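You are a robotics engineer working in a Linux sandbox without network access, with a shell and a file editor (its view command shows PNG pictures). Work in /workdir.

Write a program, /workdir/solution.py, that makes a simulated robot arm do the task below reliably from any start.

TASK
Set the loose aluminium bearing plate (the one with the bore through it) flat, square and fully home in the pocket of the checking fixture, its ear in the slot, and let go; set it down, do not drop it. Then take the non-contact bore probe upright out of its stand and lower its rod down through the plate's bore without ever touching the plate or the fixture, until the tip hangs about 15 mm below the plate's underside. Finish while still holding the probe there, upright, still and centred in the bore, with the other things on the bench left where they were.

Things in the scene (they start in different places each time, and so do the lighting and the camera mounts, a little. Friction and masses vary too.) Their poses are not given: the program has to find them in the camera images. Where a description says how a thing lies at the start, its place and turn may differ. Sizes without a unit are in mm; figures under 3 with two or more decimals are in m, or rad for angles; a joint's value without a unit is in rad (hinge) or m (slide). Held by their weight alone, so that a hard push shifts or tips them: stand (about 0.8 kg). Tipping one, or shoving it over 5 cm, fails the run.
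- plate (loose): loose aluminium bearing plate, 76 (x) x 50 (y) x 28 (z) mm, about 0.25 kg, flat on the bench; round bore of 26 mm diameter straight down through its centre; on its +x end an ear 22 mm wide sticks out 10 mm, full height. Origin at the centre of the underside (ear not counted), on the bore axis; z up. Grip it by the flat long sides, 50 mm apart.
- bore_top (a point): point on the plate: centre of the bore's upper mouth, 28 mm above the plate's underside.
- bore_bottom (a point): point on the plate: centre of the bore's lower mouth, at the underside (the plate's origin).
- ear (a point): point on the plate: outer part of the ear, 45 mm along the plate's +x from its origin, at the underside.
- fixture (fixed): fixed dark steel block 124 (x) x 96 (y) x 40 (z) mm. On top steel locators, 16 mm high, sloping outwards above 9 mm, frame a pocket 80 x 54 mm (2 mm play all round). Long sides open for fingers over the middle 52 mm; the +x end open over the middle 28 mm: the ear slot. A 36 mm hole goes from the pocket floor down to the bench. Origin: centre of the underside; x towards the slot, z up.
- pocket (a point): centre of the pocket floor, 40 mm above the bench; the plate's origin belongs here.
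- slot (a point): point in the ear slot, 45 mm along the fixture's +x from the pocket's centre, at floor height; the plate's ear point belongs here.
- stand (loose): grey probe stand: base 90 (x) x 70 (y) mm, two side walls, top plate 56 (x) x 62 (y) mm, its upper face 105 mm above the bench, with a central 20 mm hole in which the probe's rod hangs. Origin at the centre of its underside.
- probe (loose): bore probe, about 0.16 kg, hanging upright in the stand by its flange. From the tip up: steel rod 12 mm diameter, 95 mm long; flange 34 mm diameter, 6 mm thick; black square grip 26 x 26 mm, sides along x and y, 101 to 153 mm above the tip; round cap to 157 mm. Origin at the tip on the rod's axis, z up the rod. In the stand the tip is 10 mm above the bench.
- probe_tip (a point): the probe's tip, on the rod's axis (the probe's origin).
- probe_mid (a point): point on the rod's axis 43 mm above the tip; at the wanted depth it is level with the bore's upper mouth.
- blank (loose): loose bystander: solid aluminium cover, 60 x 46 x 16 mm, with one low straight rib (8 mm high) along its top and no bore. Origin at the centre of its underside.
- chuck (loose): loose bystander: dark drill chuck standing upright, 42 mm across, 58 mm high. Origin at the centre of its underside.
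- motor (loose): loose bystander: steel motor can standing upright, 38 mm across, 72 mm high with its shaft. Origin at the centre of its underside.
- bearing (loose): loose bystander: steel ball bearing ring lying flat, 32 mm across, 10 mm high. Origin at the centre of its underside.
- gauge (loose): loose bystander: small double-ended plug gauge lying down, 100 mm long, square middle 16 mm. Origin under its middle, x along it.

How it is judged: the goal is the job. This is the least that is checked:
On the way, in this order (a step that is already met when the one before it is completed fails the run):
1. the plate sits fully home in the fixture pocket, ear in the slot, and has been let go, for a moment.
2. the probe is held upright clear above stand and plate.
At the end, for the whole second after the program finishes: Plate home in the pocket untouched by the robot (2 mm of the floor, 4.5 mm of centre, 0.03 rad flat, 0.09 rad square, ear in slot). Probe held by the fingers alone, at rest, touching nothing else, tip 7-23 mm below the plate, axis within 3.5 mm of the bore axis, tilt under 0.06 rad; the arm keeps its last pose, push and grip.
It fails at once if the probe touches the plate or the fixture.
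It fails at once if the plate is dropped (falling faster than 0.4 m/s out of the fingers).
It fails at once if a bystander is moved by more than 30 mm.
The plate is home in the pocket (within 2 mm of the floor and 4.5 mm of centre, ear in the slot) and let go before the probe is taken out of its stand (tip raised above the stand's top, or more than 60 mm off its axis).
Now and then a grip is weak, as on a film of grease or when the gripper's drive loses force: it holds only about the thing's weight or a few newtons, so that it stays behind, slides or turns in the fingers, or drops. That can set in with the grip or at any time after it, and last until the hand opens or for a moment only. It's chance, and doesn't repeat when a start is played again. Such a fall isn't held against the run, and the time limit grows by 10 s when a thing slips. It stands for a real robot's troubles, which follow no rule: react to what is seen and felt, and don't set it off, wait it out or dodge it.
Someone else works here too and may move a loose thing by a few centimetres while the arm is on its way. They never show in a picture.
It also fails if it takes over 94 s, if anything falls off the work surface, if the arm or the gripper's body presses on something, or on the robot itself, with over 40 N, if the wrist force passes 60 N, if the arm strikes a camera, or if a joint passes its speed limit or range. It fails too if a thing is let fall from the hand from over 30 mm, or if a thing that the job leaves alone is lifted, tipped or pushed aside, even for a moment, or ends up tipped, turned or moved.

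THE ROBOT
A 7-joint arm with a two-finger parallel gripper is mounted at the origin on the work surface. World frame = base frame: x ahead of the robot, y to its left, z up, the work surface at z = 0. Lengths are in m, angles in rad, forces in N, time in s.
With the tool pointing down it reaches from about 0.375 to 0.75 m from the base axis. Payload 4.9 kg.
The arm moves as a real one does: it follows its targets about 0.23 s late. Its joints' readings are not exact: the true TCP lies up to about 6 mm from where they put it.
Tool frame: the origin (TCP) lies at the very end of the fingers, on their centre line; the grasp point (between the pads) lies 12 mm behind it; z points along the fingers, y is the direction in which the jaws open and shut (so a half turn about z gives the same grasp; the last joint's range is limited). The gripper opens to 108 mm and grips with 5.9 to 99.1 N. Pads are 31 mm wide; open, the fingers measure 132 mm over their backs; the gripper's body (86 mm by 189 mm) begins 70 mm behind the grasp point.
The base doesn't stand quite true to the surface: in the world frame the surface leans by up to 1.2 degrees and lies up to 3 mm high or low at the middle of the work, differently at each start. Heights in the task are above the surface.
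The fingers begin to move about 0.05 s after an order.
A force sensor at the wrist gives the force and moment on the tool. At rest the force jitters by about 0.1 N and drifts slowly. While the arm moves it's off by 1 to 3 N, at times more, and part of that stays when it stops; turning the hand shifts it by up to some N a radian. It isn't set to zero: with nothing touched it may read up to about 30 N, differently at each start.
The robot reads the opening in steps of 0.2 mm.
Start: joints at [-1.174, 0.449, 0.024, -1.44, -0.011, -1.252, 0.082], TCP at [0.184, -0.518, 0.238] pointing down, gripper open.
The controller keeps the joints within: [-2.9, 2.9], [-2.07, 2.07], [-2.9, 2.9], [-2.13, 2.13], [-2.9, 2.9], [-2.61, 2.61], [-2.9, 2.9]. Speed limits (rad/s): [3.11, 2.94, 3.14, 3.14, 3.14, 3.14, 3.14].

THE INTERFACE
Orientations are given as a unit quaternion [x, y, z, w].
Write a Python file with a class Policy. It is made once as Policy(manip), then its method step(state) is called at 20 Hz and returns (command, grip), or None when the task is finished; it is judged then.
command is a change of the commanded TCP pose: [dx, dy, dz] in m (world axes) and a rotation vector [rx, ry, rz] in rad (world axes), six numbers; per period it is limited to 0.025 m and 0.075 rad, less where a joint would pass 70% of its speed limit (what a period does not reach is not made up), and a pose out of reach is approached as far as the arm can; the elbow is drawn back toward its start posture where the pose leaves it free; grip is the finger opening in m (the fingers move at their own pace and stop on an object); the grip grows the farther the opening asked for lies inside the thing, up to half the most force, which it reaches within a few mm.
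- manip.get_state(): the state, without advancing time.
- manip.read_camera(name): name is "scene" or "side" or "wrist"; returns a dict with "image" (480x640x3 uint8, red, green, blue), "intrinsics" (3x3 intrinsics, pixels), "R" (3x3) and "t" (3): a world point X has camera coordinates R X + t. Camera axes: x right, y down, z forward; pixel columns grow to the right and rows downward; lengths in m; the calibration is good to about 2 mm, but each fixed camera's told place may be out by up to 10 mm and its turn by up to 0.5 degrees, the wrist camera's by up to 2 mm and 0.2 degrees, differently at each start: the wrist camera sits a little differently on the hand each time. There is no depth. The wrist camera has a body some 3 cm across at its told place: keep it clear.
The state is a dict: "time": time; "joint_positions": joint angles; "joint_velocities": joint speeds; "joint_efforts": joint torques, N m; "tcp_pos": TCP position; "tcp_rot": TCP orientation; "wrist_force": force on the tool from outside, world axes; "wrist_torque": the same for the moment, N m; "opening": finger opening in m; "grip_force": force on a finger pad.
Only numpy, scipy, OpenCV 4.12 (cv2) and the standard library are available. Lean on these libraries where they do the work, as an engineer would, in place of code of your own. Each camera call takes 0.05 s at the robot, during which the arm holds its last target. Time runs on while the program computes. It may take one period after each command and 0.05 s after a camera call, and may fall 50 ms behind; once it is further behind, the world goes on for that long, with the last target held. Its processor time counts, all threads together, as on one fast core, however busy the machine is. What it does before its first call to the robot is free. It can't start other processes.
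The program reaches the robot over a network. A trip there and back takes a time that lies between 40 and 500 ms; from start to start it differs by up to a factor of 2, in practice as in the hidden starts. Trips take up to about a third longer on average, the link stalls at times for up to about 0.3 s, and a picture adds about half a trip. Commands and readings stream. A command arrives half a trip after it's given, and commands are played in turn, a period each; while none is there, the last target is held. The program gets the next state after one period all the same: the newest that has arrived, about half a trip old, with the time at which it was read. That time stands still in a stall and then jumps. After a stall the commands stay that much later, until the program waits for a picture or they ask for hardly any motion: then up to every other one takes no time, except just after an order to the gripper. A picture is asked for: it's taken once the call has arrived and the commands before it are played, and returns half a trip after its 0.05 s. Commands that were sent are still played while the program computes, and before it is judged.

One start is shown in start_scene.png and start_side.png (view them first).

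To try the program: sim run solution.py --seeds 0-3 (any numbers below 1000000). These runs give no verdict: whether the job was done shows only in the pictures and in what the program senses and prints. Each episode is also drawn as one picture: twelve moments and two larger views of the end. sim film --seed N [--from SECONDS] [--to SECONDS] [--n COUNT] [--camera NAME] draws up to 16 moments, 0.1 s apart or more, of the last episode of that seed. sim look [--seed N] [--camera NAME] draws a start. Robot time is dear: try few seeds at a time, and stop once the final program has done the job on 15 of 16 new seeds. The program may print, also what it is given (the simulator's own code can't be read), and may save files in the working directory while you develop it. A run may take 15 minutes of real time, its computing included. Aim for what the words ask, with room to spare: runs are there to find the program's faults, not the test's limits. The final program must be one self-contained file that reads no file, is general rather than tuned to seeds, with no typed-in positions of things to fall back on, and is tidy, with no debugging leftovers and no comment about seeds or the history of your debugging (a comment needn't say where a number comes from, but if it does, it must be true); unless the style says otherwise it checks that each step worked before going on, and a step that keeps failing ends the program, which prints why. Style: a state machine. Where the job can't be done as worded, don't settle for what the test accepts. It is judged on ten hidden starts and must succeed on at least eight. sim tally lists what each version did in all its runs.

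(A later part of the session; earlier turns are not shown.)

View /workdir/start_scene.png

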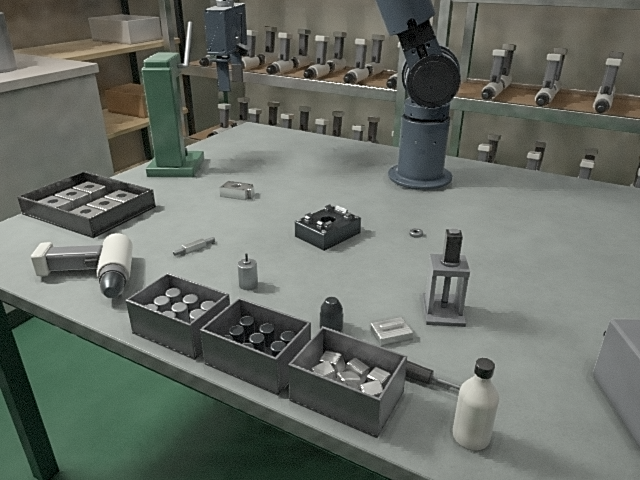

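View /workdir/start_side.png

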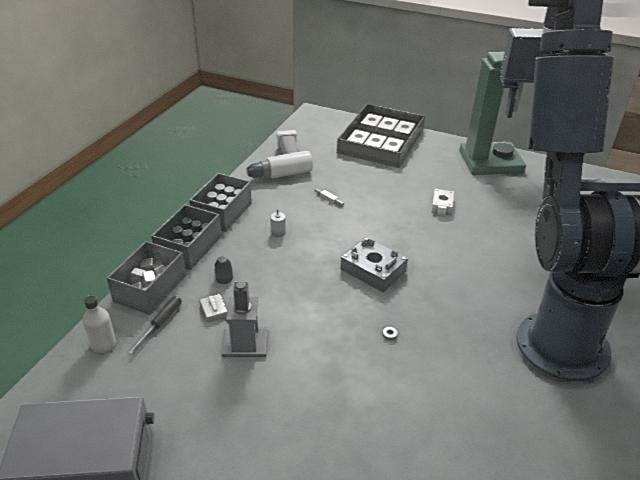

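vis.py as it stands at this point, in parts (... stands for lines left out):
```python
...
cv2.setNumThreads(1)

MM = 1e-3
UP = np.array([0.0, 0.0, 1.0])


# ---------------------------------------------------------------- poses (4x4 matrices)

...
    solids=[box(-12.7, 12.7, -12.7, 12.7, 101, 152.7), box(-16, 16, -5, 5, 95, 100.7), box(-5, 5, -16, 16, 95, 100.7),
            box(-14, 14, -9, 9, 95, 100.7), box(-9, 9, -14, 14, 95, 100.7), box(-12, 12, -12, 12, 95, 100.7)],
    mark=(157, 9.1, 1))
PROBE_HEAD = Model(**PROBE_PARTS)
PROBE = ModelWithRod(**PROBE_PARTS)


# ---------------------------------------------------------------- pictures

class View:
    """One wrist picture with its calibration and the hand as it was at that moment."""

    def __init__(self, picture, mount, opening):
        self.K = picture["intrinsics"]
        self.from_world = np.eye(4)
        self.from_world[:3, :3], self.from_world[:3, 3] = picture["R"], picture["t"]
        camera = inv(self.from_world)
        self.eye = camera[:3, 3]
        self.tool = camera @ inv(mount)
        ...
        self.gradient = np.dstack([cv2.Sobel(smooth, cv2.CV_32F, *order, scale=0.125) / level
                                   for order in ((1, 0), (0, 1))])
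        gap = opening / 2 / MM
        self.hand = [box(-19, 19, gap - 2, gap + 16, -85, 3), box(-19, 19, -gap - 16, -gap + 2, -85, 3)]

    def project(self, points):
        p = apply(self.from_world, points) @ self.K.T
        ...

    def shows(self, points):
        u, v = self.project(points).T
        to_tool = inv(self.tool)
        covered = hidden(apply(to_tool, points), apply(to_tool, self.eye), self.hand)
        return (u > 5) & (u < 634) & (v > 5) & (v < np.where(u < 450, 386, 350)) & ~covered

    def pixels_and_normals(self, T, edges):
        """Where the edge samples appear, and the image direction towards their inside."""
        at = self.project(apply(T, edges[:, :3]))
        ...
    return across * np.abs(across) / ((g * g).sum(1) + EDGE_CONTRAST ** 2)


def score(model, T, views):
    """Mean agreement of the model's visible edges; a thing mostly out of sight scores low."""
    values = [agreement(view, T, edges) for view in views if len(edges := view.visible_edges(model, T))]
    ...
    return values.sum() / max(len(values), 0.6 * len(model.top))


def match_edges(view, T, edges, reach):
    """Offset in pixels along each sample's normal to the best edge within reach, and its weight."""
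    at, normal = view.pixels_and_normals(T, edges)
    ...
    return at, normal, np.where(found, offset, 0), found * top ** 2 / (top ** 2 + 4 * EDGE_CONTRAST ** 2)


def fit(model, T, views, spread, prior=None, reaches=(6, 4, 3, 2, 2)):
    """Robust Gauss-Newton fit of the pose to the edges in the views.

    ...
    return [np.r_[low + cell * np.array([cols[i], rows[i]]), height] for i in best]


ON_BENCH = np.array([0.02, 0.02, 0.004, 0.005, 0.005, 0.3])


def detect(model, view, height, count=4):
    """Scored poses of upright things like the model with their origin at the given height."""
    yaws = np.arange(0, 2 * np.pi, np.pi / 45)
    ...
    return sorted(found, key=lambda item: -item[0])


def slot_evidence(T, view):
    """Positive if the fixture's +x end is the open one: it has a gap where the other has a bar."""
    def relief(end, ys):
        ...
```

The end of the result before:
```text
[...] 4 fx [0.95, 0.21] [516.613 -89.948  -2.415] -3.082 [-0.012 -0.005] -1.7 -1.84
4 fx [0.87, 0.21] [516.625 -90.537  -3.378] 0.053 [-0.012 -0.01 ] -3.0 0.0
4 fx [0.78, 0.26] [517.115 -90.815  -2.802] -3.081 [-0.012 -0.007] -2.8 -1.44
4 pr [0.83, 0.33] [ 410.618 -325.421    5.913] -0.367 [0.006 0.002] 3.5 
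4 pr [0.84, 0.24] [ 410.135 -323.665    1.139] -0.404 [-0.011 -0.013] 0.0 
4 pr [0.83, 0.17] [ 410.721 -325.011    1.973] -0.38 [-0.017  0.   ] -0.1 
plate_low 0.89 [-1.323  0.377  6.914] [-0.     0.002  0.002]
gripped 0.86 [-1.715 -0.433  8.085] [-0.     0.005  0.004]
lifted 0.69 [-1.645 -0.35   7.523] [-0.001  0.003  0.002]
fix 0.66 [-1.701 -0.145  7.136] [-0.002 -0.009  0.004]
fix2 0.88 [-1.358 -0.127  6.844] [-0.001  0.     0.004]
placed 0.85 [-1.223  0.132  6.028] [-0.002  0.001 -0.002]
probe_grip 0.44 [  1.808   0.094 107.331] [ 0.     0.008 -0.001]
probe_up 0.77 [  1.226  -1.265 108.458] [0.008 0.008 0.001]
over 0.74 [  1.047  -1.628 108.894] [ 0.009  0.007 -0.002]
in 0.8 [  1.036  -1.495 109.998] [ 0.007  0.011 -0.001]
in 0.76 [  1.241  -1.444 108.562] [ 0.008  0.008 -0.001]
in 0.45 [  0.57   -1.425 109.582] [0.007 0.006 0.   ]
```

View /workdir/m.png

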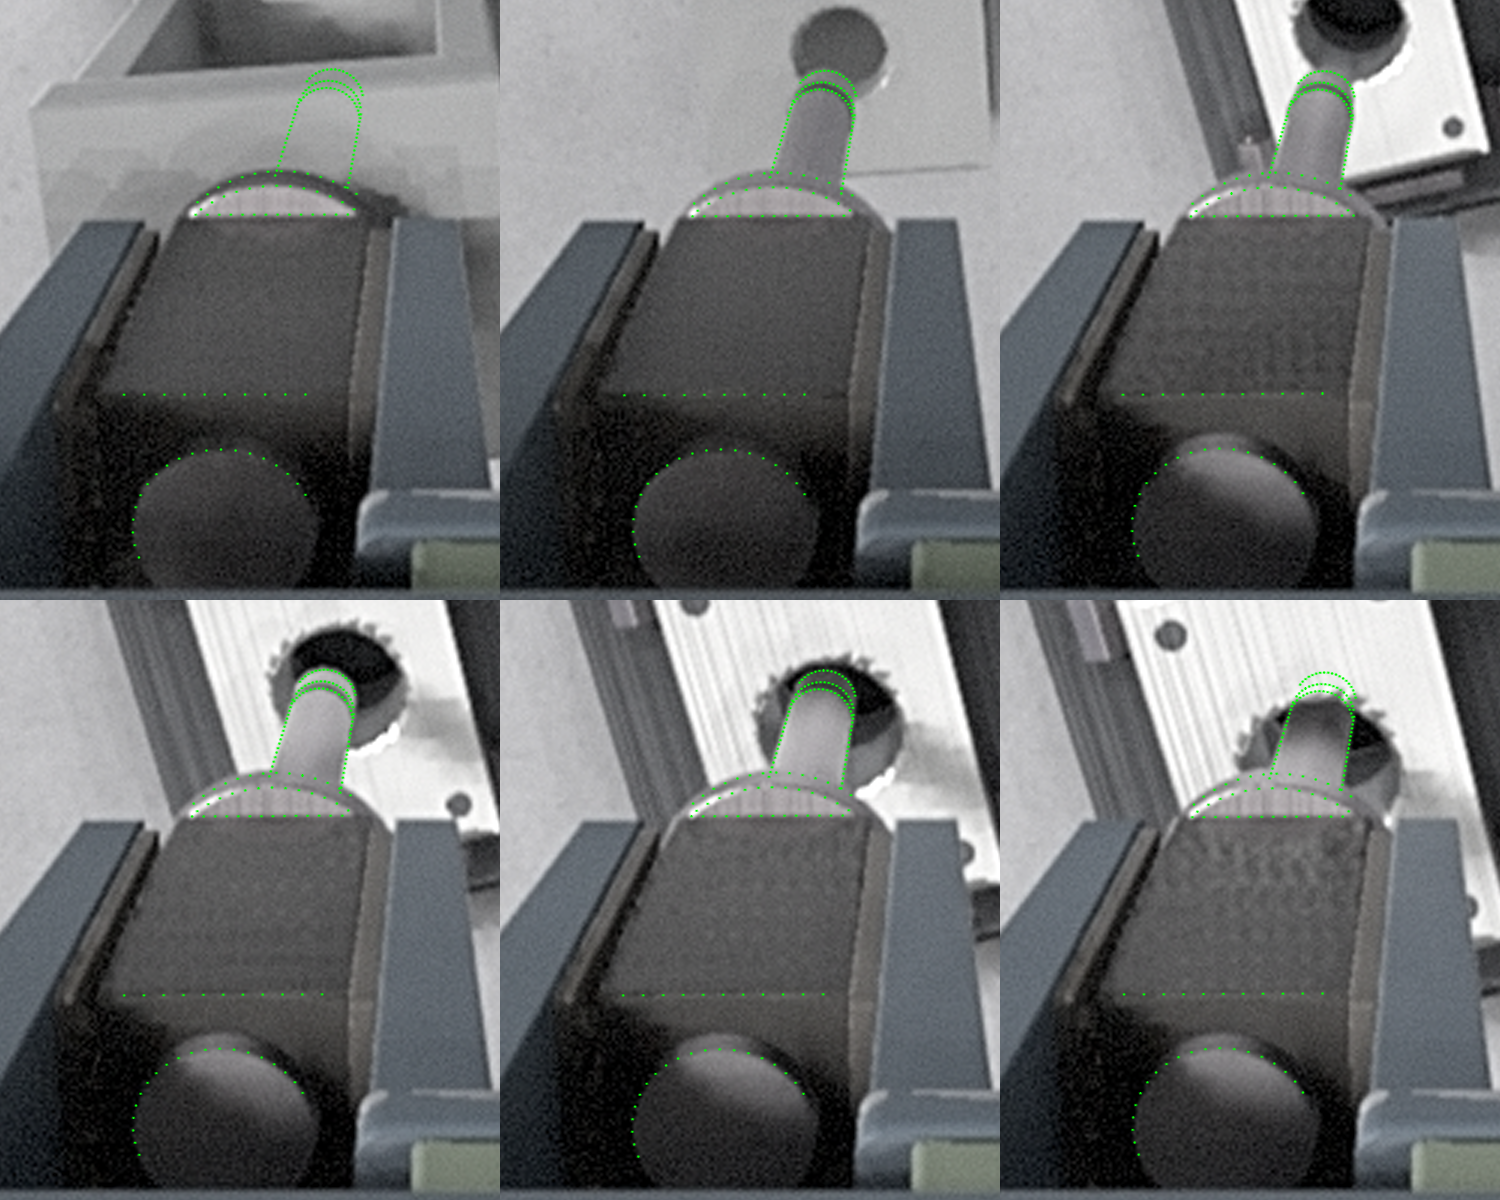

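```bash
cd /workdir; cat > head.py <<'E'
"""Seat the bearing plate in the checking fixture, then hold the bore probe centred in its bore.

Everything is measured with the wrist camera, by fitting edge models of the parts to its
pictures. A held part and the place it must go to are measured in the same picture, so the
errors of the camera mount and of the joint readings largely cancel.

Policy is a state machine. Each state is a generator that yields one command per period
and returns the next state.
"""
from collections import Counter

E
python3 - <<'E'
s=open('/workdir/vis.py').read()
s=s.replace('''PROBE_HEAD = Model(**PROBE_PARTS)
PROBE = ModelWithRod(**PROBE_PARTS)
''','''PROBE_HEAD = Model(**PROBE_PARTS)
PROBE = ModelWithRod(**PROBE_PARTS)

STAND_HOLE = Model(top=[circle(0, 0, 105, 10, -1, 40)], sides=[], solids=[], mark=(105, 10, -1))
''')
s=s.replace('''        self.hand = [box(-19, 19, gap - 2, gap + 16, -85, 3), box(-19, 19, -gap - 16, -gap + 2, -85, 3)]
''','''        fingers = [box(-19, 19, gap - 2, gap + 16, -85, 3), box(-19, 19, -gap - 16, -gap + 2, -85, 3)]
        self.obstacles = [(inv(self.tool), fingers)]

    def add_obstacle(self, T, boxes):
        self.obstacles.append((inv(T), boxes))
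''')
a=s.index("        to_tool = inv(self.tool)"); b=s.index("    def pixels_and_normals")
s=s[:a]+'''        clear = (u > 5) & (u < 634) & (v > 5) & (v < np.where(u < 450, 386, 350))   # the hand fills the rest
        for to_local, boxes in self.obstacles:
            clear &= ~hidden(apply(to_local, points), apply(to_local, self.eye), boxes)
        return clear

'''+s[b:]
s=s.replace("ON_BENCH = np.array([0.02, 0.02, 0.004, 0.005, 0.005, 0.3])\n\n\n","")
a=s.index("def detect("); b=s.index("def slot_evidence")
s=s[:a]+'''# How far a fitted pose may stray from its first guess: x, y, z in m, then turns about them in rad.
STANDING = np.array([0.02, 0.02, 0.004, 0.003, 0.003, 0.3])
LEANING = np.array([0.02, 0.02, 0.005, 0.015, 0.015, 0.3])
ANY_POSE = np.array([0.02, 0.02, 0.02, 0.3, 0.3, 0.3])
BETWEEN_PADS = np.array([0.01, 0.003, 0.005, 0.005, 0.1, 0.01])
SURE = 0.6  # least score at which a fit is believed


def detect(model, view, height, lean, spread=STANDING):
    """Scored poses of things like the model that stand at the given height, best first."""
    yaws = np.arange(0, 2 * np.pi, np.pi / 45)
    turned = np.vstack([moved(model.top[::2], pose(rotvec=yaw * UP)) for yaw in yaws])
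    found = []
    for place in marks(model, view, height, 4):
        merit = agreement(view, pose(place, lean), turned).reshape(len(yaws), -1).mean(1)
        if merit.max() > 0.25:
            T = pose(place, lean) @ pose(rotvec=yaws[merit.argmax()] * UP)
            T = fit(model, T, view, spread)
            found.append((score(model, T, view), T))
    return sorted(found, key=lambda item: -item[0])


def search_between_pads(model, view, in_hand):
    """Score and pose of a held thing that may have slid and turned in the plane of the pads."""
    edges = moved(view.visible_edges(model, view.tool @ in_hand), in_hand)
    edges = edges[::max(1, len(edges) // 60)]
    slides = np.mgrid[-6:6.1:1.0, 0:1, -4:40:1.5].reshape(3, -1).T * MM
    tried = []
    for pitch in np.arange(-0.3, 0.31, 0.025):
        turn = pose((0, 0, -PAD_DEPTH), (0, pitch, 0)) @ pose((0, 0, PAD_DEPTH))
        batch = np.tile(moved(edges, turn), (len(slides), 1))
        batch[:, :3] += np.repeat(slides, len(edges), axis=0)
        merit = agreement(view, view.tool, batch).reshape(len(slides), -1).mean(1)
        tried.append((merit.max(), view.tool @ pose(slides[merit.argmax()]) @ turn @ in_hand))
    fits = [fit(model, T, view, BETWEEN_PADS) for _, T in sorted(tried, key=lambda item: -item[0])[:3]]
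    return max(((score(model, T, view), T) for T in fits), key=lambda item: item[0])


'''+s[b:]
a=s.index("def score("); b=s.index("def match_edges")
s=s[:a]+'''def score(model, T, view):
    """Mean agreement of the model's visible edges; a thing mostly out of sight scores low."""
    edges = view.visible_edges(model, T)
    if len(edges) == 0:
        return 0.0
    return agreement(view, T, edges).sum() / max(len(edges), 0.4 * len(model.top))


'''+s[b:]
a=s.index("def fit("); b=s.index("def marks")
s=s[:a]+'''def fit(model, guess, view, spread, reaches=(6, 4, 3, 2, 2)):
    """Robust Gauss-Newton fit of a pose to the picture's edges, looked for ever closer by."""
    T, stiffness = guess, 1 / np.square(spread)
    for reach in reaches:
        edges = view.visible_edges(model, T)
        if len(edges) == 0:
            break
        at, normal, offset, weight = match_edges(view, T, edges, reach)
        J = np.stack([((view.project(apply(T @ nudge, edges[:, :3])) - at) * normal).sum(1)
                      for nudge in NUDGES], 1) / NUDGE
        weight = weight / (1 + (2 * offset / reach) ** 2) ** 2
        strayed = inv(guess) @ T
        d = np.linalg.solve(J.T @ (J * weight[:, None]) + np.diag(stiffness),
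                            J.T @ (weight * offset) - stiffness * np.r_[strayed[:3, 3], rotvec_of(strayed)])
        T = T @ pose(d[:3], d[3:])
    return T


'''+s[b:]
s=s.replace('''def fit(model''','''NUDGE = 1e-5
NUDGES = [pose(d[:3], d[3:]) for d in NUDGE * np.eye(6)]


def fit(model''')
s=s.replace("UP = np.array([0.0, 0.0, 1.0])\n","UP = np.array([0.0, 0.0, 1.0])\nPAD_DEPTH = 0.012  # from the TCP back to the grasp point\n")
open('/workdir/vis.py','w').write(s)
E
cat > ctl.py <<'E'


# ---------------------------------------------------------------- the arm

PERIOD = 0.05
FLIP = pose(rotvec=(np.pi, 0, 0))  # turns a thing's z-up frame into a tool frame pointing down
HALF_TURN = pose(rotvec=np.pi * UP)
MAX_TWIST = 2.65  # of the hand from the radial direction; leaves the last joint a margin


def lean_of(axis):
    """The rotation vector that takes the vertical onto the axis."""
    hinge = np.cross(UP, axis)
    return hinge * angle_between(UP, axis) / (np.linalg.norm(hinge) + 1e-12)


def to_polar(tool):
    """Radius, azimuth, height, twist and lean (x, y): moves blend these, going round the base."""
    x, y, z = tool[:3, 3]
    lean, azimuth = lean_of(-tool[:3, 2]), np.arctan2(y, x)
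    twist = wrap(yaw_of(pose(rotvec=-lean) @ tool) - azimuth)
    return np.array([np.hypot(x, y), azimuth, z, twist, lean[0], lean[1]])


def from_polar(radius, azimuth, z, twist=0.0, lean_x=0.0, lean_y=0.0):
    place = pose((radius * np.cos(azimuth), radius * np.sin(azimuth), z), (lean_x, lean_y, 0))
    return place @ pose(rotvec=(azimuth + twist) * UP) @ FLIP


def twist_of(tool):
    return to_polar(tool)[3]


def at_height(T, z):
    return pose((z - T[2, 3]) * UP) @ T


def raised(T, distance):
    """The pose shifted along its own z axis."""
    return T @ pose(distance * UP)


class Arm:
    """Keeps the commanded pose. Its motions are generators of (command, grip)."""

    def __init__(self, manip):
        self.manip = manip
        self.state = manip.get_state()
        self.target = self.measured()
        self.grip = self.state["opening"]
        picture = manip.read_camera("wrist")
        self.mount = inv(self.target) @ inv(extrinsics(picture))

    def measured(self):
        return pose(self.state["tcp_pos"], Rotation.from_quat(self.state["tcp_rot"]).as_rotvec())

    def look(self):
        return View(self.manip.read_camera("wrist"), self.mount, self.state["opening"])

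    def command(self, target):
        change = np.r_[target[:3, 3] - self.target[:3, 3], rotvec_of(target @ inv(self.target))]
        self.target = target
        return change, self.grip

    def wait(self, seconds):
        for _ in range(round(seconds / PERIOD)):
            yield self.command(self.target)

    def settle(self, tolerance):
        """Wait for the arm to arrive. If it stays far off, take its pose as the commanded one."""
        for _ in range(30):
            off = inv(self.target) @ self.measured()
            error = np.linalg.norm(off[:3, 3]) + 0.1 * np.linalg.norm(rotvec_of(off))
            if error < tolerance:
                return
            yield self.command(self.target)
        if error > 0.005:
            self.target = self.measured()

    def path(self, goal, speed):
        start, end = to_polar(self.target), to_polar(goal)
        change = end - start
        distance = np.linalg.norm([change[0], change[1] * max(start[0], end[0]), change[2]])
        turn = max(abs(change[3]), abs(change[1] + change[3]), 2 * np.linalg.norm(change[4:]))
        steps = int(np.ceil(1.5 * max(distance / speed, turn / 1.3, 0.25) / PERIOD))
        return [from_polar(*(start + change * u * u * (3 - 2 * u))) for u in np.arange(1, steps + 1) / steps]

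    def move(self, goal, speed=0.4, tolerance=0.002):
        """Move smoothly with the given top speed; without a tolerance, do not wait for the arrival."""
        for target in self.path(goal, speed):
            yield self.command(target)
        if tolerance:
            yield from self.settle(tolerance)

    def feel(self, goal, speed, limit):
        """Move at a steady low speed until the force changes by the limit; tell whether it did."""
        rest, start = self.state["wrist_force"].copy(), self.target
        way = goal[:3, 3] - start[:3, 3]
        steps = max(1, int(np.ceil(np.linalg.norm(way) / speed / PERIOD)))
        for step in range(1, steps + 10):
            yield self.command(pose(way * min(1, step / steps)) @ start)
            if np.linalg.norm(self.state["wrist_force"] - rest) > limit:
                yield self.command(pose(self.state["tcp_pos"] - self.target[:3, 3]) @ self.target)
                yield from self.wait(0.3)
                return True
        return False

    def open(self, opening):
        self.grip = opening
        for _ in range(40):
            if abs(self.state["opening"] - opening) < 0.003:
                return
            yield self.command(self.target)

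    def close_on(self, width):
        """Grip; tell whether the fingers stopped on something of that width."""
        self.grip = width - 0.015
        for _ in range(40):
            yield self.command(self.target)
            if self.state["grip_force"] > 20 or self.state["opening"] < width - 0.01:
                break
        yield from self.wait(0.25)
        return abs(self.state["opening"] - width) < 0.003


# ---------------------------------------------------------------- the job

WIDTH = {PLATE: 0.050, PROBE: 0.026}    # across the gripped faces
OPENING = {PLATE: 0.082, PROBE: 0.064}  # of the fingers on the way in
PLATE_GRASP = pose((0.002, 0, 0.007))   # fingertips, in the plate's frame
PROBE_GRASP = pose((0, 0, 0.110))       # fingertips, in the probe's frame
PROBE_OUTLINE = PROBE.solids + [box(-7, 7, -7, 7, -2, 95), box(-18, 18, -18, 18, 94, 102)]
POCKET_FLOOR = 0.040
PLATE_HEIGHT = 0.028
TIP_IN_STAND = 0.010
STAND_HEIGHT = 0.105
TIP_DEPTH = 0.015
TRAVEL_HEIGHT = 0.21  # of the fingertips; clears the probe in its stand
CARRY_HEIGHT = 0.085  # of the plate's underside; clears everything but the stand
REACH = (0.3, 0.78)
SURVEY = [from_polar(radius, azimuth, 0.39) for radius, azimuth in
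          [(0.58, -0.55), (0.58, 0.0), (0.58, 0.55), (0.48, 0.85), (0.48, 0.3), (0.48, -0.3), (0.48, -0.85)]]
MAX_VISITS = 5


class GiveUp(Exception):
    """The job cannot go on; the message says why."""


class Policy:
    def __init__(self, manip):
        self.arm = Arm(manip)
        self.lean = np.zeros(3)  # of the bench, as a rotation vector
        self.fixture = self.plate = self.probe = None
        self.stand = None        # the probe's pose as it hung in the stand
        self.held = None         # the model of the thing in the fingers
        self.in_hand = None      # its pose in the tool frame
        self.as_gripped = None   # the same, when the fingers closed
        self.jaw_centre = 0.0    # where along the tool's y the camera sees a gripped thing
        self.visits = Counter()
        self.running = None
        self.enter(self.survey)

    def enter(self, state):
        self.visits[state] += 1
        if self.visits[state] > MAX_VISITS:
            raise GiveUp(f"the step '{state.__name__}' keeps failing")
        self.running = state()

    def step(self, state):
        self.arm.state = state
        try:
            if self.held and state["opening"] < WIDTH[self.held] - 0.005:
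                self.enter(self.lost())
            while True:
                try:
                    return next(self.running)
                except StopIteration as end:
                    if end.value is None:
                        return None
                    self.enter(end.value)
        except GiveUp as reason:
            print(f"Giving up: {reason}.")
            return None

    # ---- shared actions

    def lost(self):
        """Note that the held thing is gone, and name the state that looks for it."""
        model, self.held = self.held, None
        print(f"The {'plate' if model is PLATE else 'probe'} has slipped out of the fingers.")
        return self.find_plate if model is PLATE else self.find_probe

    def bench_height(self, place):
        if self.fixture is None:
            return 0.0
        normal = self.fixture[:3, 2]
        return self.fixture[2, 3] - normal[:2] @ (place[:2] - self.fixture[:2, 3]) / normal[2]

    def upright(self, T):
        """The pose stood square to the bench."""
        return pose(T[:3, 3], self.lean) @ pose(rotvec=yaw_of(T) * UP)

    def spot(self, model, view, height, spread=STANDING):
        """Score and pose of the best believable match within the arm's reach."""
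        for merit, T in detect(model, view, height, self.lean, spread):
            if merit > SURE and REACH[0] < np.hypot(*T[:2, 3]) < REACH[1]:
                return merit, T
        return 0.0, None

    def follow(self, model, view, last, spread=STANDING):
        """The thing's pose now, if it is at or near where it last was."""
        T = fit(model, last, view, spread, reaches=(10, 6, 4, 3, 2, 2))
        if score(model, T, view) > SURE:
            return T
        _, T = self.spot(model, view, last[2, 3], spread)
        return T if T is not None and np.linalg.norm(T[:3, 3] - last[:3, 3]) < 0.1 else None

    def rise(self, height=TRAVEL_HEIGHT):
        if self.arm.target[2, 3] < height - 0.001:
            yield from self.arm.move(at_height(self.arm.target, height), 0.3, None)

    def view_from_above(self, place, height):
        """Go to where the camera has the place in the clear part of its picture, and look."""
        yield from self.rise()
        radius = np.clip(np.hypot(*place[:2]) - 0.03, 0.4, 0.68)
        yield from self.arm.move(from_polar(radius, np.arctan2(place[1], place[0]), height))
        return self.arm.look()

    def take_hold(self, model, T):
        """Close the fingers on the thing at T and measure how it sits; tell whether that worked."""
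        if not (yield from self.arm.close_on(WIDTH[model])):
            yield from self.arm.open(OPENING[model])
            return False
        view, seen = self.arm.look(), PROBE_HEAD if model is PROBE else model
        self.in_hand = self.as_gripped = inv(view.tool) @ fit(seen, T, view, STANDING, reaches=(10, 6, 4, 3, 2, 2))
        self.held = model
        return True

    def let_go(self, opening):
        self.held = None
        yield from self.arm.open(opening)

    def look_at_held(self, model=None):
        """Look and update the in-hand pose. Returns the view, and how far the thing has slipped
        since the last look: infinitely far if it cannot be made out."""
        model, view, before = model or self.held, self.arm.look(), self.in_hand
        T = fit(model, view.tool @ before, view, BETWEEN_PADS)
        merit = score(model, T, view)
        if merit < SURE:
            merit, T = max((merit, T), search_between_pads(model, view, before), key=lambda item: item[0])
        if merit < 0.45:
            return view, np.inf
        self.in_hand = inv(view.tool) @ T
        view.add_obstacle(T, PROBE_OUTLINE if self.held is PROBE else PLATE.solids)
        return view, self.shift(before)

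    def shift(self, earlier):
        """How far the held thing has moved in the fingers; a turn counts at a lever of 40 mm."""
        change = inv(earlier) @ self.in_hand
        return max(np.linalg.norm(change[:3, 3]), 0.04 * np.linalg.norm(rotvec_of(change)))

    def hand_for(self, T):
        """The tool pose that puts the held thing at T."""
        return T @ inv(self.in_hand)

    def held_pose(self):
        return self.arm.target @ self.in_hand

    def set_down(self, T):
        """Lower the held thing from just above T until it is felt to rest; tell how far above T that was."""
        if not (yield from self.arm.feel(self.hand_for(raised(T, 0.003)), 0.012, 6.0)):
            yield from self.arm.feel(self.hand_for(raised(T, -0.004)), 0.004, 2.5)
        return (inv(T) @ self.held_pose())[2, 3]

    # ---- states: finding things

    def survey(self):
        best = {PLATE: (0.0, None), FIXTURE: (0.0, None), PROBE_HEAD: (0.0, None)}
        for station in SURVEY:
            yield from self.arm.move(station, 0.5, 0.005)
            view = self.arm.look()
            for model, (merit, _) in best.items():
                if merit < 0.8:
                    found = self.spot(model, view, TIP_IN_STAND if model is PROBE_HEAD else 0.0)
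                    best[model] = max(best[model], found, key=lambda item: item[0])
            if all(merit for merit, _ in best.values()):
                self.plate, self.fixture, self.probe = (T for _, T in best.values())
                return self.inspect_fixture
        missing = [name for name, (merit, _) in zip(("plate", "fixture", "probe"), best.values()) if not merit]
        raise GiveUp(f"could not find the {' or the '.join(missing)}")

    def inspect_fixture(self):
        """Measure the fixture, which end its slot is at, and with it the lean of the bench."""
        view = yield from self.view_from_above(self.fixture[:3, 3], TRAVEL_HEIGHT + 0.02 * self.visits[self.inspect_fixture])
        T = self.follow(FIXTURE, view, self.fixture, LEANING)
        if T is None:
            return self.survey
        evidence = slot_evidence(T, view)
        self.fixture = T if evidence > 0 else T @ HALF_TURN
        self.lean = lean_of(T[:3, 2])
        self.plate, self.probe = self.upright(self.plate), self.upright(self.probe)
        return self.grip_plate if abs(evidence) > 0.3 else self.inspect_fixture

    def find_plate(self):
        """Look for a plate that has got away: below the hand first, then all over the bench."""
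        yield from self.arm.open(OPENING[PLATE])
        for place in [self.arm.target[:3, 3]] + [station[:3, 3] for station in SURVEY]:
            view = yield from self.view_from_above(place, 0.28)
            bench = self.bench_height(place)
            _, T = self.spot(PLATE, view, bench)
            if T is None:
                _, T = max((self.spot(PLATE, view, bench + height, ANY_POSE) for height in (0.01, 0.04, 0.052)),
                           key=lambda item: item[0])
            if T is not None:
                self.plate = T
                return self.grip_plate
        raise GiveUp("the plate is nowhere to be seen lying face up")

    def find_probe(self):
        """Look for a probe that has got away."""
        yield from self.arm.open(OPENING[PROBE])
        yield from self.rise()
        view = yield from self.view_from_above(self.probe[:3, 3], 0.33)
        _, T = self.spot(PROBE_HEAD, view, self.probe[2, 3])
        if T is None:
            raise GiveUp("the probe is not in its stand")
        self.probe = T
        return self.grip_probe

    # ---- states: the plate

    def plate_grasp(self):
        """The grasp, in the plate's frame, that needs least twist of the hand at the bench and the pocket."""
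        def cost(grasp):
            pick, place = (abs(twist_of(T @ grasp)) for T in (self.plate, self.fixture))
            return max(pick, place) + 10 * (pick > MAX_TWIST)
        return min((PLATE_GRASP @ turn @ FLIP for turn in (np.eye(4), HALF_TURN)), key=cost)

    def grip_plate(self):
        grasp = self.plate_grasp()
        on_bench = self.plate[2, 3] - self.bench_height(self.plate[:3, 3]) < 0.008
        spread = STANDING if on_bench else ANY_POSE
        self.arm.grip = OPENING[PLATE]
        yield from self.rise()
        yield from self.arm.move(at_height(self.plate @ grasp, TRAVEL_HEIGHT), 0.4, None)
        for clearance, speed in ((0.13, 0.3), (0.035, 0.2), (0.0, 0.08)):
            for _ in range(3):
                aimed = self.plate
                yield from self.arm.move(raised(aimed, clearance) @ grasp, speed)
                self.plate = self.follow(PLATE, self.arm.look(), aimed, spread)
                if self.plate is None:
                    return self.find_plate
                off = inv(aimed) @ self.plate
                if np.linalg.norm(off[:2, 3]) < 0.004 + 0.3 * clearance and abs(yaw_of(off)) < 0.04 + 2 * clearance:
                    break
                if abs(twist_of(self.plate @ grasp)) > MAX_TWIST + 0.1:
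                    return self.grip_plate
        return self.lift_plate if (yield from self.take_hold(PLATE, self.plate)) else self.find_plate

    def lift_plate(self):
        """Lift a little, and see that the plate has come along before going higher."""
        self.jaw_centre = self.in_hand[1, 3]
        yield from self.arm.move(self.hand_for(raised(self.plate, 0.012)), 0.05)
        _, slip = self.look_at_held()
        if slip > 0.003:
            return self.put_plate_back
        reachable = abs(twist_of(self.hand_for(self.fixture))) < MAX_TWIST + 0.05
        return self.carry_plate if reachable else self.turn_plate

    def turn_plate(self):
        """The last joint cannot take this grasp to the pocket: turn the plate on the spot and grip it anew."""
        self.plate = self.plate @ pose(rotvec=-np.sign(twist_of(self.hand_for(self.fixture))) * 0 * UP)
        other = twist_of(self.arm.target @ HALF_TURN)
        self.plate = self.plate @ pose(rotvec=-np.sign(other) * (abs(other) - MAX_TWIST + 0.25) * UP)
        yield from self.arm.move(self.hand_for(raised(self.plate, 0.012)))
        return self.put_plate_back

    def put_plate_back(self):
        """Set the plate down where it was taken from, for a fresh grip."""
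        if np.linalg.norm(self.held_pose()[:2, 3] - self.plate[:2, 3]) > 0.02:
            yield from self.carry_plate_to(self.plate)
            self.look_at_held()
        yield from self.arm.move(self.hand_for(raised(self.plate, 0.008)), 0.06)
        yield from self.set_down(self.plate)
        yield from self.let_go(OPENING[PLATE])
        return self.grip_plate

    def carry_plate_to(self, T):
        height = self.bench_height(T[:3, 3]) + CARRY_HEIGHT
        way = self.arm.path(self.hand_for(T), 0.4)
        if min(np.linalg.norm(tool[:2, 3] - self.probe[:2, 3]) for tool in way) < 0.14:
            height = TRAVEL_HEIGHT - 0.02
        yield from self.arm.move(self.hand_for(at_height(self.held_pose(), height)), 0.15, None)
        yield from self.arm.move(self.hand_for(at_height(T, height)), 0.25)

    def carry_plate(self):
        yield from self.carry_plate_to(self.fixture)
        return self.seat_plate

    def seat_plate(self):
        """Line the plate up with the pocket as both are seen now, then lower it by feel."""
        for _ in range(4):
            view, slip = self.look_at_held()
            if slip == np.inf or self.shift(self.as_gripped) > 0.012:
                return self.put_plate_back
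            T = fit(FIXTURE, self.fixture, view, STANDING * [1, 1, 0.25, 0.3, 0.3, 1], reaches=(8, 6, 4, 3, 2, 2))
            if score(FIXTURE, T, view) > 0.5:
                self.fixture = T
            pocket = raised(self.fixture, POCKET_FLOOR)
            above = raised(pocket, 0.021)
            off = inv(above) @ view.tool @ self.in_hand
            if np.linalg.norm(off[:2, 3]) < 0.0007 and abs(off[2, 3]) < 0.002 and abs(yaw_of(off)) < 0.01:
                break
            yield from self.arm.move(self.hand_for(above), 0.08, 0.0007)
        if (yield from self.set_down(pocket)) > 0.004:
            yield from self.arm.move(self.hand_for(raised(pocket, 0.035)), 0.06)
            return self.seat_plate
        yield from self.let_go(0.070)
        return self.check_plate

    def check_plate(self):
        self.arm.grip = OPENING[PLATE]
        yield from self.arm.move(raised(self.arm.target, -0.09), 0.2)
        view = self.arm.look()
        self.plate = self.follow(PLATE, view, raised(self.fixture, POCKET_FLOOR), STANDING)
        if self.plate is None:
            return self.find_plate
        view.add_obstacle(self.plate, PLATE.solids)
        self.fixture = fit(FIXTURE, self.fixture, view, STANDING)
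        off = inv(raised(self.fixture, POCKET_FLOOR)) @ self.plate
        home = np.abs(off[:2, 3]).max() < 0.003 and abs(off[2, 3]) < 0.0035 and abs(yaw_of(off)) < 0.08
        return self.grip_probe if home else self.grip_plate

    # ---- states: the probe

    def probe_grasp(self):
        grasps = [self.probe @ PROBE_GRASP @ pose(rotvec=k * np.pi / 2 * UP) @ FLIP for k in range(4)]
        return min(grasps, key=lambda tool: abs(twist_of(tool))) @ pose((0, -self.jaw_centre, 0))

    def grip_probe(self):
        self.arm.grip = OPENING[PROBE]
        yield from self.rise()
        for clearance, speed in ((0.14, 0.4), (0.065, 0.2)):
            for _ in range(3):
                aimed = self.probe
                grasp = self.probe_grasp()
                yield from self.arm.move(raised(grasp, -clearance), speed)
                found = self.follow(PROBE_HEAD, self.arm.look(), aimed)
                if found is None:
                    return self.find_probe
                self.probe = found
                off = inv(grasp) @ self.probe_grasp()
                if np.linalg.norm(off[:2, 3]) < 0.07 * clearance and abs(yaw_of(off)) < 0.2:
                    break
        yield from self.arm.move(self.probe_grasp(), 0.08, 0.001)
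        if not (yield from self.take_hold(PROBE, self.probe)):
            return self.find_probe
        self.stand = self.upright(self.held_pose())
        return self.lift_probe

    def lift_probe(self):
        """Lift a little, see that the probe has come along, then draw it clear of the stand."""
        yield from self.arm.move(self.hand_for(raised(self.stand, 0.015)), 0.05)
        _, slip = self.look_at_held(PROBE_HEAD)
        if slip > 0.003:
            return self.hang_probe
        yield from self.arm.move(self.hand_for(raised(self.stand, STAND_HEIGHT + 0.025)), 0.12)
        _, slip = self.look_at_held()
        return self.return_probe if slip > 0.005 else self.align_probe

    def return_probe(self):
        """Take a probe that has slipped back over the stand and find the hole again."""
        above = raised(self.stand, STAND_HEIGHT + 0.03)
        yield from self.arm.move(self.hand_for(at_height(self.held_pose(), above[2, 3])), 0.12, None)
        yield from self.arm.move(self.hand_for(above), 0.25)
        view, _ = self.look_at_held()
        hole = self.follow(STAND_HOLE, view, raised(self.stand, -TIP_IN_STAND), STANDING * [1, 1, 0.1, 0.1, 0.1, 0.001])
        if hole is not None:
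            self.stand = pose(hole[:3, 3] - self.stand[:3, 3]) @ raised(self.stand, TIP_IN_STAND)
        yield from self.arm.move(self.hand_for(raised(self.stand, STAND_HEIGHT)), 0.08, 0.001)
        if (yield from self.arm.feel(self.hand_for(raised(self.stand, STAND_HEIGHT - 0.02)), 0.012, 5.0)):
            return self.return_probe
        return self.hang_probe

    def hang_probe(self):
        """Lower the probe, its rod in the stand's hole, onto its flange, for a fresh grip."""
        yield from self.arm.move(self.hand_for(raised(self.stand, 0.008)), 0.08)
        yield from self.set_down(self.stand)
        yield from self.let_go(OPENING[PROBE])
        self.probe = self.stand
        return self.grip_probe

    def in_bore(self, height):
        """The probe's pose on the bore's axis with its tip that far above the plate's underside."""
        poses = [raised(self.plate, height) @ pose(rotvec=k * np.pi / 2 * UP) for k in range(4)]
        return min(poses, key=lambda T: abs(twist_of(self.hand_for(T))))

    def centre_probe(self, height, model, tolerance):
        """Look and correct until the tip is on the bore's axis at that height; tell whether it got there."""
        for _ in range(4):
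            view, slip = self.look_at_held(model)
            if slip == np.inf or self.shift(self.as_gripped) > 0.015:
                return False
            T = fit(PLATE, self.plate, view, STANDING * [1, 1, 0.25, 0.3, 0.3, 1], reaches=(8, 6, 4, 3, 2, 2))
            if score(PLATE, T, view) < 0.5:
                raise GiveUp("the plate cannot be made out below the probe")
            self.plate = T
            off = inv(self.in_bore(height)) @ view.tool @ self.in_hand
            if np.linalg.norm(off[:2, 3]) < tolerance and abs(off[2, 3]) < 0.003 and slip < 0.003:
                return True
            yield from self.arm.move(self.hand_for(self.in_bore(height)), 0.08, 0.0007)
        return False

    def align_probe(self):
        goal = self.in_bore(PLATE_HEIGHT + 0.05)
        yield from self.arm.move(self.hand_for(at_height(goal, max(goal[2, 3], self.held_pose()[2, 3]))), 0.25)
        centred = yield from self.centre_probe(PLATE_HEIGHT + 0.02, PROBE, 0.001)
        return self.lower_probe if centred else self.return_probe

    def lower_probe(self):
        yield from self.arm.move(self.hand_for(self.in_bore(-TIP_DEPTH)), 0.05, 0.0007)
        if (yield from self.centre_probe(-TIP_DEPTH, PROBE_HEAD, 0.002)):
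            return self.hold_probe
        return self.return_probe

    def hold_probe(self):
        yield from self.arm.wait(0.3)
        print("Done: the plate is home and the probe is held centred in its bore.")
E
python3 - <<'E'
s=open('/workdir/vis.py').read()
s=s.replace('''class View:''','''def extrinsics(picture):
    T = np.eye(4)
    T[:3, :3], T[:3, 3] = picture["R"], picture["t"]
    return T


class View:''').replace('''        self.from_world = np.eye(4)
        self.from_world[:3, :3], self.from_world[:3, 3] = picture["R"], picture["t"]
''','''        self.from_world = extrinsics(picture)
''')
open('/workdir/vis.py','w').write(s)
E
cat > dbg.py <<'E'


# ===== dev wrapper =====
import pickle as _pk, os as _os
np.set_printoptions(precision=2,suppress=True,linewidth=160)
_Base=Policy
_NM={PLATE:'plate',FIXTURE:'fix',PROBE:'probe',PROBE_HEAD:'head',STAND_HOLE:'hole'}
class Policy(_Base):
    def __init__(s,m):
        s.dir=f'data/r{len(_os.listdir("data")):03d}'; _os.mkdir(s.dir); s.n=0; s.tag=''; s.f=open(s.dir+'/log.txt','w',buffering=1); s.sf=open(s.dir+'/st.pkl','wb')
        print(s.dir); s.trace=[]
        rc=m.read_camera
        class M:
            get_state=staticmethod(m.get_state)
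            @staticmethod
            def read_camera(n):
                c=rc(n); s.n+=1
                if hasattr(s,'arm'):
                    _pk.dump(dict(c,tag=f'{s.n} {s.tag}',st=s.arm.state,mount=s.arm.mount),open(f'{s.dir}/{s.n:02d}.pkl','wb'))
                return c
        global score
        sc=score
        def score(model,T,view):
            r=sc(model,T,view); H=inv(view.tool)@T
            s.f.write(f'    #{s.n} {_NM.get(model)} {r:.2f} W {T[:3,3]*1e3} yaw {yaw_of(T):.3f} n {T[:2,2]*1e3} H {H[:3,3]*1e3} {H[:2,2]*1e3}\n'); return r
        super().__init__(M)
    def enter(s,state):
        s.tag=state.__name__; s.f.write(f'{s.arm.state["time"]:.1f} {s.tag}\n'); print(f'{s.tag}@{s.arm.state["time"]:.0f}',end=' ')
        super().enter(state)
    def step(s,st):
        _pk.dump(dict(st,target=s.arm.target,tag=s.tag,grip=s.arm.grip),s.sf); s.sf.flush()
        r=super().step(st)
        if r is None and s.held is PROBE:
            for n in ('scene','side','wrist'): s.tag='end '+n; s.arm.manip.read_camera(n)
            off=inv(s.plate)@s.arm.measured()@s.in_hand
            print('tip',off[:3,3]*1e3,'tilt',off[:2,2]*1e3,'plate in pocket',(inv(s.fixture)@s.plate)[:3,3]*1e3,round(yaw_of(inv(s.fixture)@s.plate),3))
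        return r
E
cat > mk.sh <<'E'
cat head.py vis.py ctl.py > solution.py; cat solution.py dbg.py > dev.py
E
sh mk.sh; sim run dev.py --seeds 1-2; cat data/r005/log.txt
```

```text
seed 1: ran (47.34 s, 0.35 s of it while the program computed)
  peaks (forces smoothed over 0.04 s; joint_speed as a share of its limit): {'wrist_N': 21.96, 'joint_speed': 0.23}
  printed:
    data/r005
    survey@0 inspect_fixture@6 grip_plate@8 lift_plate@15 carry_plate@16 seat_plate@20 check_plate@25 grip_probe@26 lift_probe@34 align_probe@37 lower_probe@42 hold_probe@45 Done: the plate is home and the probe is held centred in its bore.
    tip [ -0.09  -0.03 -14.51] tilt [-1.64  1.39] plate in pocket [ 0.7  -0.97 43.58] 0.003
seed 2: ran (49.23 s, 0.27 s of it while the program computed)
  peaks (forces smoothed over 0.04 s; joint_speed as a share of its limit): {'wrist_N': 13.85, 'joint_speed': 0.38}; upsets: ['plate was moved 19 mm at 7.2 s']
  printed:
    data/r006
    survey@0 inspect_fixture@4 grip_plate@6 lift_plate@16 carry_plate@17 seat_plate@22 check_plate@27 grip_probe@29 lift_probe@36 align_probe@39 lower_probe@44 hold_probe@47 Done: the plate is home and the probe is held centred in its bore.
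    tip [  0.01  -0.57 -13.75] tilt [1.21 1.28] plate in pocket [ 1.07 -0.41 43.89] -0.002
seed 1 drawn, picture: /workdir/pics/film_9_1.png
seed 2 drawn, picture: /workdir/pics/film_9_2.png
2 run
0.0 survey
    #2 plate 0.00 W [ 155.38 -352.94    0.  ] yaw 2.513 n [0. 0.] H [-262.54  217.74  389.91] [0.57 1.28]
    #2 plate 0.29 W [ 421.4  -103.38   -0.31] yaw -0.383 n [0.07 0.04] H [-167.4  -134.4   389.82] [0.6  1.21]
    #2 plate 0.48 W [404.49  -6.68  -0.9 ] yaw 2.139 n [0.07 0.01] H [-232.62 -207.78  390.27] [0.63 1.24]
    #2 plate 0.01 W [ 196.61 -288.94    0.01] yaw 2.578 n [-0. -0.] H [-261.1   141.62  389.8 ] [0.57 1.28]
    #2 fix 0.02 W [ 206.27 -296.64    0.07] yaw -2.234 n [-0.01 -0.  ] H [-248.83  143.09  389.75] [0.57 1.29]
    #2 head 0.80 W [ 533.08 -394.8     4.53] yaw 0.140 n [3.67 3.36] H [ 80.78  54.83 385.36] [ 1.92 -3.51]
    #2 head 0.00 W [ 271.92 -330.49   10.  ] yaw -2.025 n [0. 0.] H [-175.19  137.4   379.85] [0.57 1.28]
    #2 head 0.34 W [ 446.96 -155.96    9.61] yaw 3.128 n [ 0.1  -0.24] H [-118.02 -103.09  379.97] [0.78 1.44]
    #2 head 0.03 W [ 249.67 -379.02   10.  ] yaw 0.419 n [0. 0.] H [-168.6   190.38  379.92] [0.57 1.28]
    #3 plate 0.35 W [471.88  -5.46  -1.43] yaw -1.163 n [-0.04  0.  ] H [-108.24    3.34  391.95] [0.82 0.79]
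    #3 plate 0.42 W [489.58 -43.85  -0.14] yaw 2.302 n [-0.01 -0.03] H [-90.4   41.68 390.7 ] [0.85 0.82]
    #3 plate 0.39 W [456.74   2.65  -0.35] yaw 0.058 n [ 0.02 -0.05] H [-123.39   -4.72  390.85] [0.87 0.84]
    #3 plate 0.28 W [523.12 -50.7   -0.5 ] yaw 2.715 n [-0.01  0.02] H [-56.85  48.41 391.09] [0.84 0.77]
    #3 fix 0.85 W [446.42 -39.41   3.1 ] yaw 0.353 n [0.92 0.17] H [-133.58   37.38  387.42] [1.78 0.62]
    #3 fix 0.24 W [687.9   76.43   3.88] yaw -1.484 n [ 0.01 -0.23] H [107.53 -79.25 386.75] [0.87 1.02]
    #3 fix 0.04 W [455.38 329.31   0.01] yaw 1.177 n [0. 0.] H [-125.83 -331.38  390.22] [0.86 0.79]
    #3 head 0.30 W [460.09 120.71   9.72] yaw -1.053 n [-0.07  0.07] H [-120.43 -122.78  380.68] [0.79 0.72]
    #3 head 0.57 W [682.27  54.85   6.11] yaw 2.379 n [-0.09 -1.  ] H [101.97 -57.66 384.53] [0.77 1.79]
    #3 head 0.26 W [479.88 231.73  10.09] yaw -1.170 n [0.07 0.07] H [-101.01 -233.87  380.24] [0.93 0.72]
    #3 head 0.07 W [400.03 177.41   9.97] yaw 2.567 n [ 0.   -0.01] H [-180.67 -179.28  380.34] [0.86 0.8 ]
    #4 plate 0.88 W [410.32 332.72   2.85] yaw 1.241 n [ 1.1  -0.02] H [-56.89 -71.26 387.55] [2.14 1.08]
    #4 plate 0.00 W [389.06 -27.32   0.  ] yaw 1.676 n [0. 0.] H [-262.23  225.25  390.3 ] [1.21 0.49]
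    #4 plate 0.30 W [450.89 -41.88   1.6 ] yaw -1.106 n [-0.3   0.06] H [-216.99  269.83  388.78] [0.98 0.28]
    #4 plate 0.27 W [437.38 297.24  -0.74] yaw 1.735 n [-0.06  0.  ] H [-52.22 -26.88 391.17] [1.15 0.45]
    #4 head 0.31 W [436.92 216.13  10.35] yaw 2.279 n [-0.07  0.12] H [-94.77  42.17 380.06] [1.21 0.35]
    #4 head 0.23 W [509.67  85.29  10.1 ] yaw 2.635 n [0.06 0.01] H [-100.65  191.76  380.38] [1.26 0.51]
    #4 head 0.42 W [446.82 352.79   7.64] yaw -1.520 n [0.66 0.01] H [-15.27 -69.43 382.82] [1.77 0.83]
    #4 head 0.37 W [434.8  316.88   8.15] yaw 0.888 n [ 0.42 -0.19] H [-44.21 -45.   382.28] [1.47 0.87]
5.7 inspect_fixture
    #5 fix 0.87 W [446.64 -39.57   2.84] yaw 0.354 n [10.74  6.49] H [ 29.76   0.56 227.46] [10.66 -7.44]
8.2 grip_plate
    #6 plate 0.89 W [410.8  332.     4.07] yaw 1.243 n [8.56 6.39] H [ -2.03   0.59 136.3 ] [-0.66 -1.82]
    #7 plate 0.88 W [410.9  331.84   3.14] yaw 1.243 n [9.03 4.57] H [-1.55  0.25 43.53] [-1.46  0.98]
    #8 plate 0.88 W [411.02 331.97   3.81] yaw 1.243 n [9.53 3.67] H [-1.29  0.18  6.87] [-0.77  0.55]
15.2 lift_plate
    #10 plate 0.86 W [411.11 331.98  15.01] yaw 1.243 n [ 5.39 -7.38] H [-1.64 -1.1   7.05] [-12.39   0.59]
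16.2 carry_plate
20.1 seat_plate
    #11 plate 0.80 W [447.09 -38.92  88.56] yaw 0.350 n [15.74  8.54] H [-1.33 -1.21  6.46] [-6.37  0.12]
    #11 fix 0.91 W [446.62 -40.19   2.59] yaw 0.355 n [10.71  6.52] H [-0.13 -0.41 92.42] [-11.8    0.32]
    #12 plate 0.92 W [447.14 -39.86  63.77] yaw 0.353 n [15.5   7.61] H [-1.44 -1.26  6.35] [-1.31  0.47]
    #12 fix 0.94 W [446.6  -40.22   2.42] yaw 0.354 n [10.67  6.55] H [-0.93 -1.25 67.7 ] [-6.21 -0.18]
25.3 check_plate
    #13 plate 0.92 W [447.76 -40.28  44.71] yaw 0.353 n [8.63 8.28] H [-0.58 -0.87 94.94] [-8.34 -2.48]
26.5 grip_probe
    #14 head 0.82 W [ 529.09 -394.33    4.03] yaw 0.109 n [11.64  3.37] H [ -4.46  -1.57 250.28] [0.55 2.9 ]
    #15 head 0.86 W [ 529.32 -394.26    5.85] yaw 0.121 n [12.23  2.68] H [  0.04  -1.29 173.57] [1.   0.59]
33.6 lift_probe
    #17 head 0.89 W [ 529.52 -394.08   24.4 ] yaw 0.121 n [18.75  9.45] H [ -0.06  -1.35 106.01] [10.45 -2.97]
    #18 probe 0.78 W [ 530.16 -392.2   137.1 ] yaw 0.122 n [15.08  3.36] H [ -0.44  -1.79 105.59] [14.43  0.42]
36.7 align_probe
    #19 probe 0.78 W [448.17 -39.64 137.92] yaw 0.353 n [7.83 5.27] H [ -0.23  -2.13 105.51] [12.99  3.02]
    #19 plate 0.95 W [447.16 -39.85  45.2 ] yaw 0.351 n [8.58 8.35] H [ -1.61  -2.77 198.23] [14.76  0.4 ]
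    #20 probe 0.83 W [447.08 -39.67  92.78] yaw 0.352 n [7.78 8.42] H [ -0.25  -2.08 105.86] [11.92  2.42]
    #20 plate 0.92 W [447.53 -40.21  46.33] yaw 0.354 n [8.56 8.52] H [ -0.08  -1.78 152.31] [12.69  2.59]
42.1 lower_probe
    #21 head 0.87 W [448.   -40.67  32.02] yaw 0.355 n [5.85 9.37] H [  0.22  -1.72 105.45] [10.12  0.72]
    #21 plate 0.89 W [447.78 -40.48  46.22] yaw 0.357 n [8.54 8.6 ] H [ 0.1  -1.87 91.25] [12.39  2.37]
44.7 hold_probe
```

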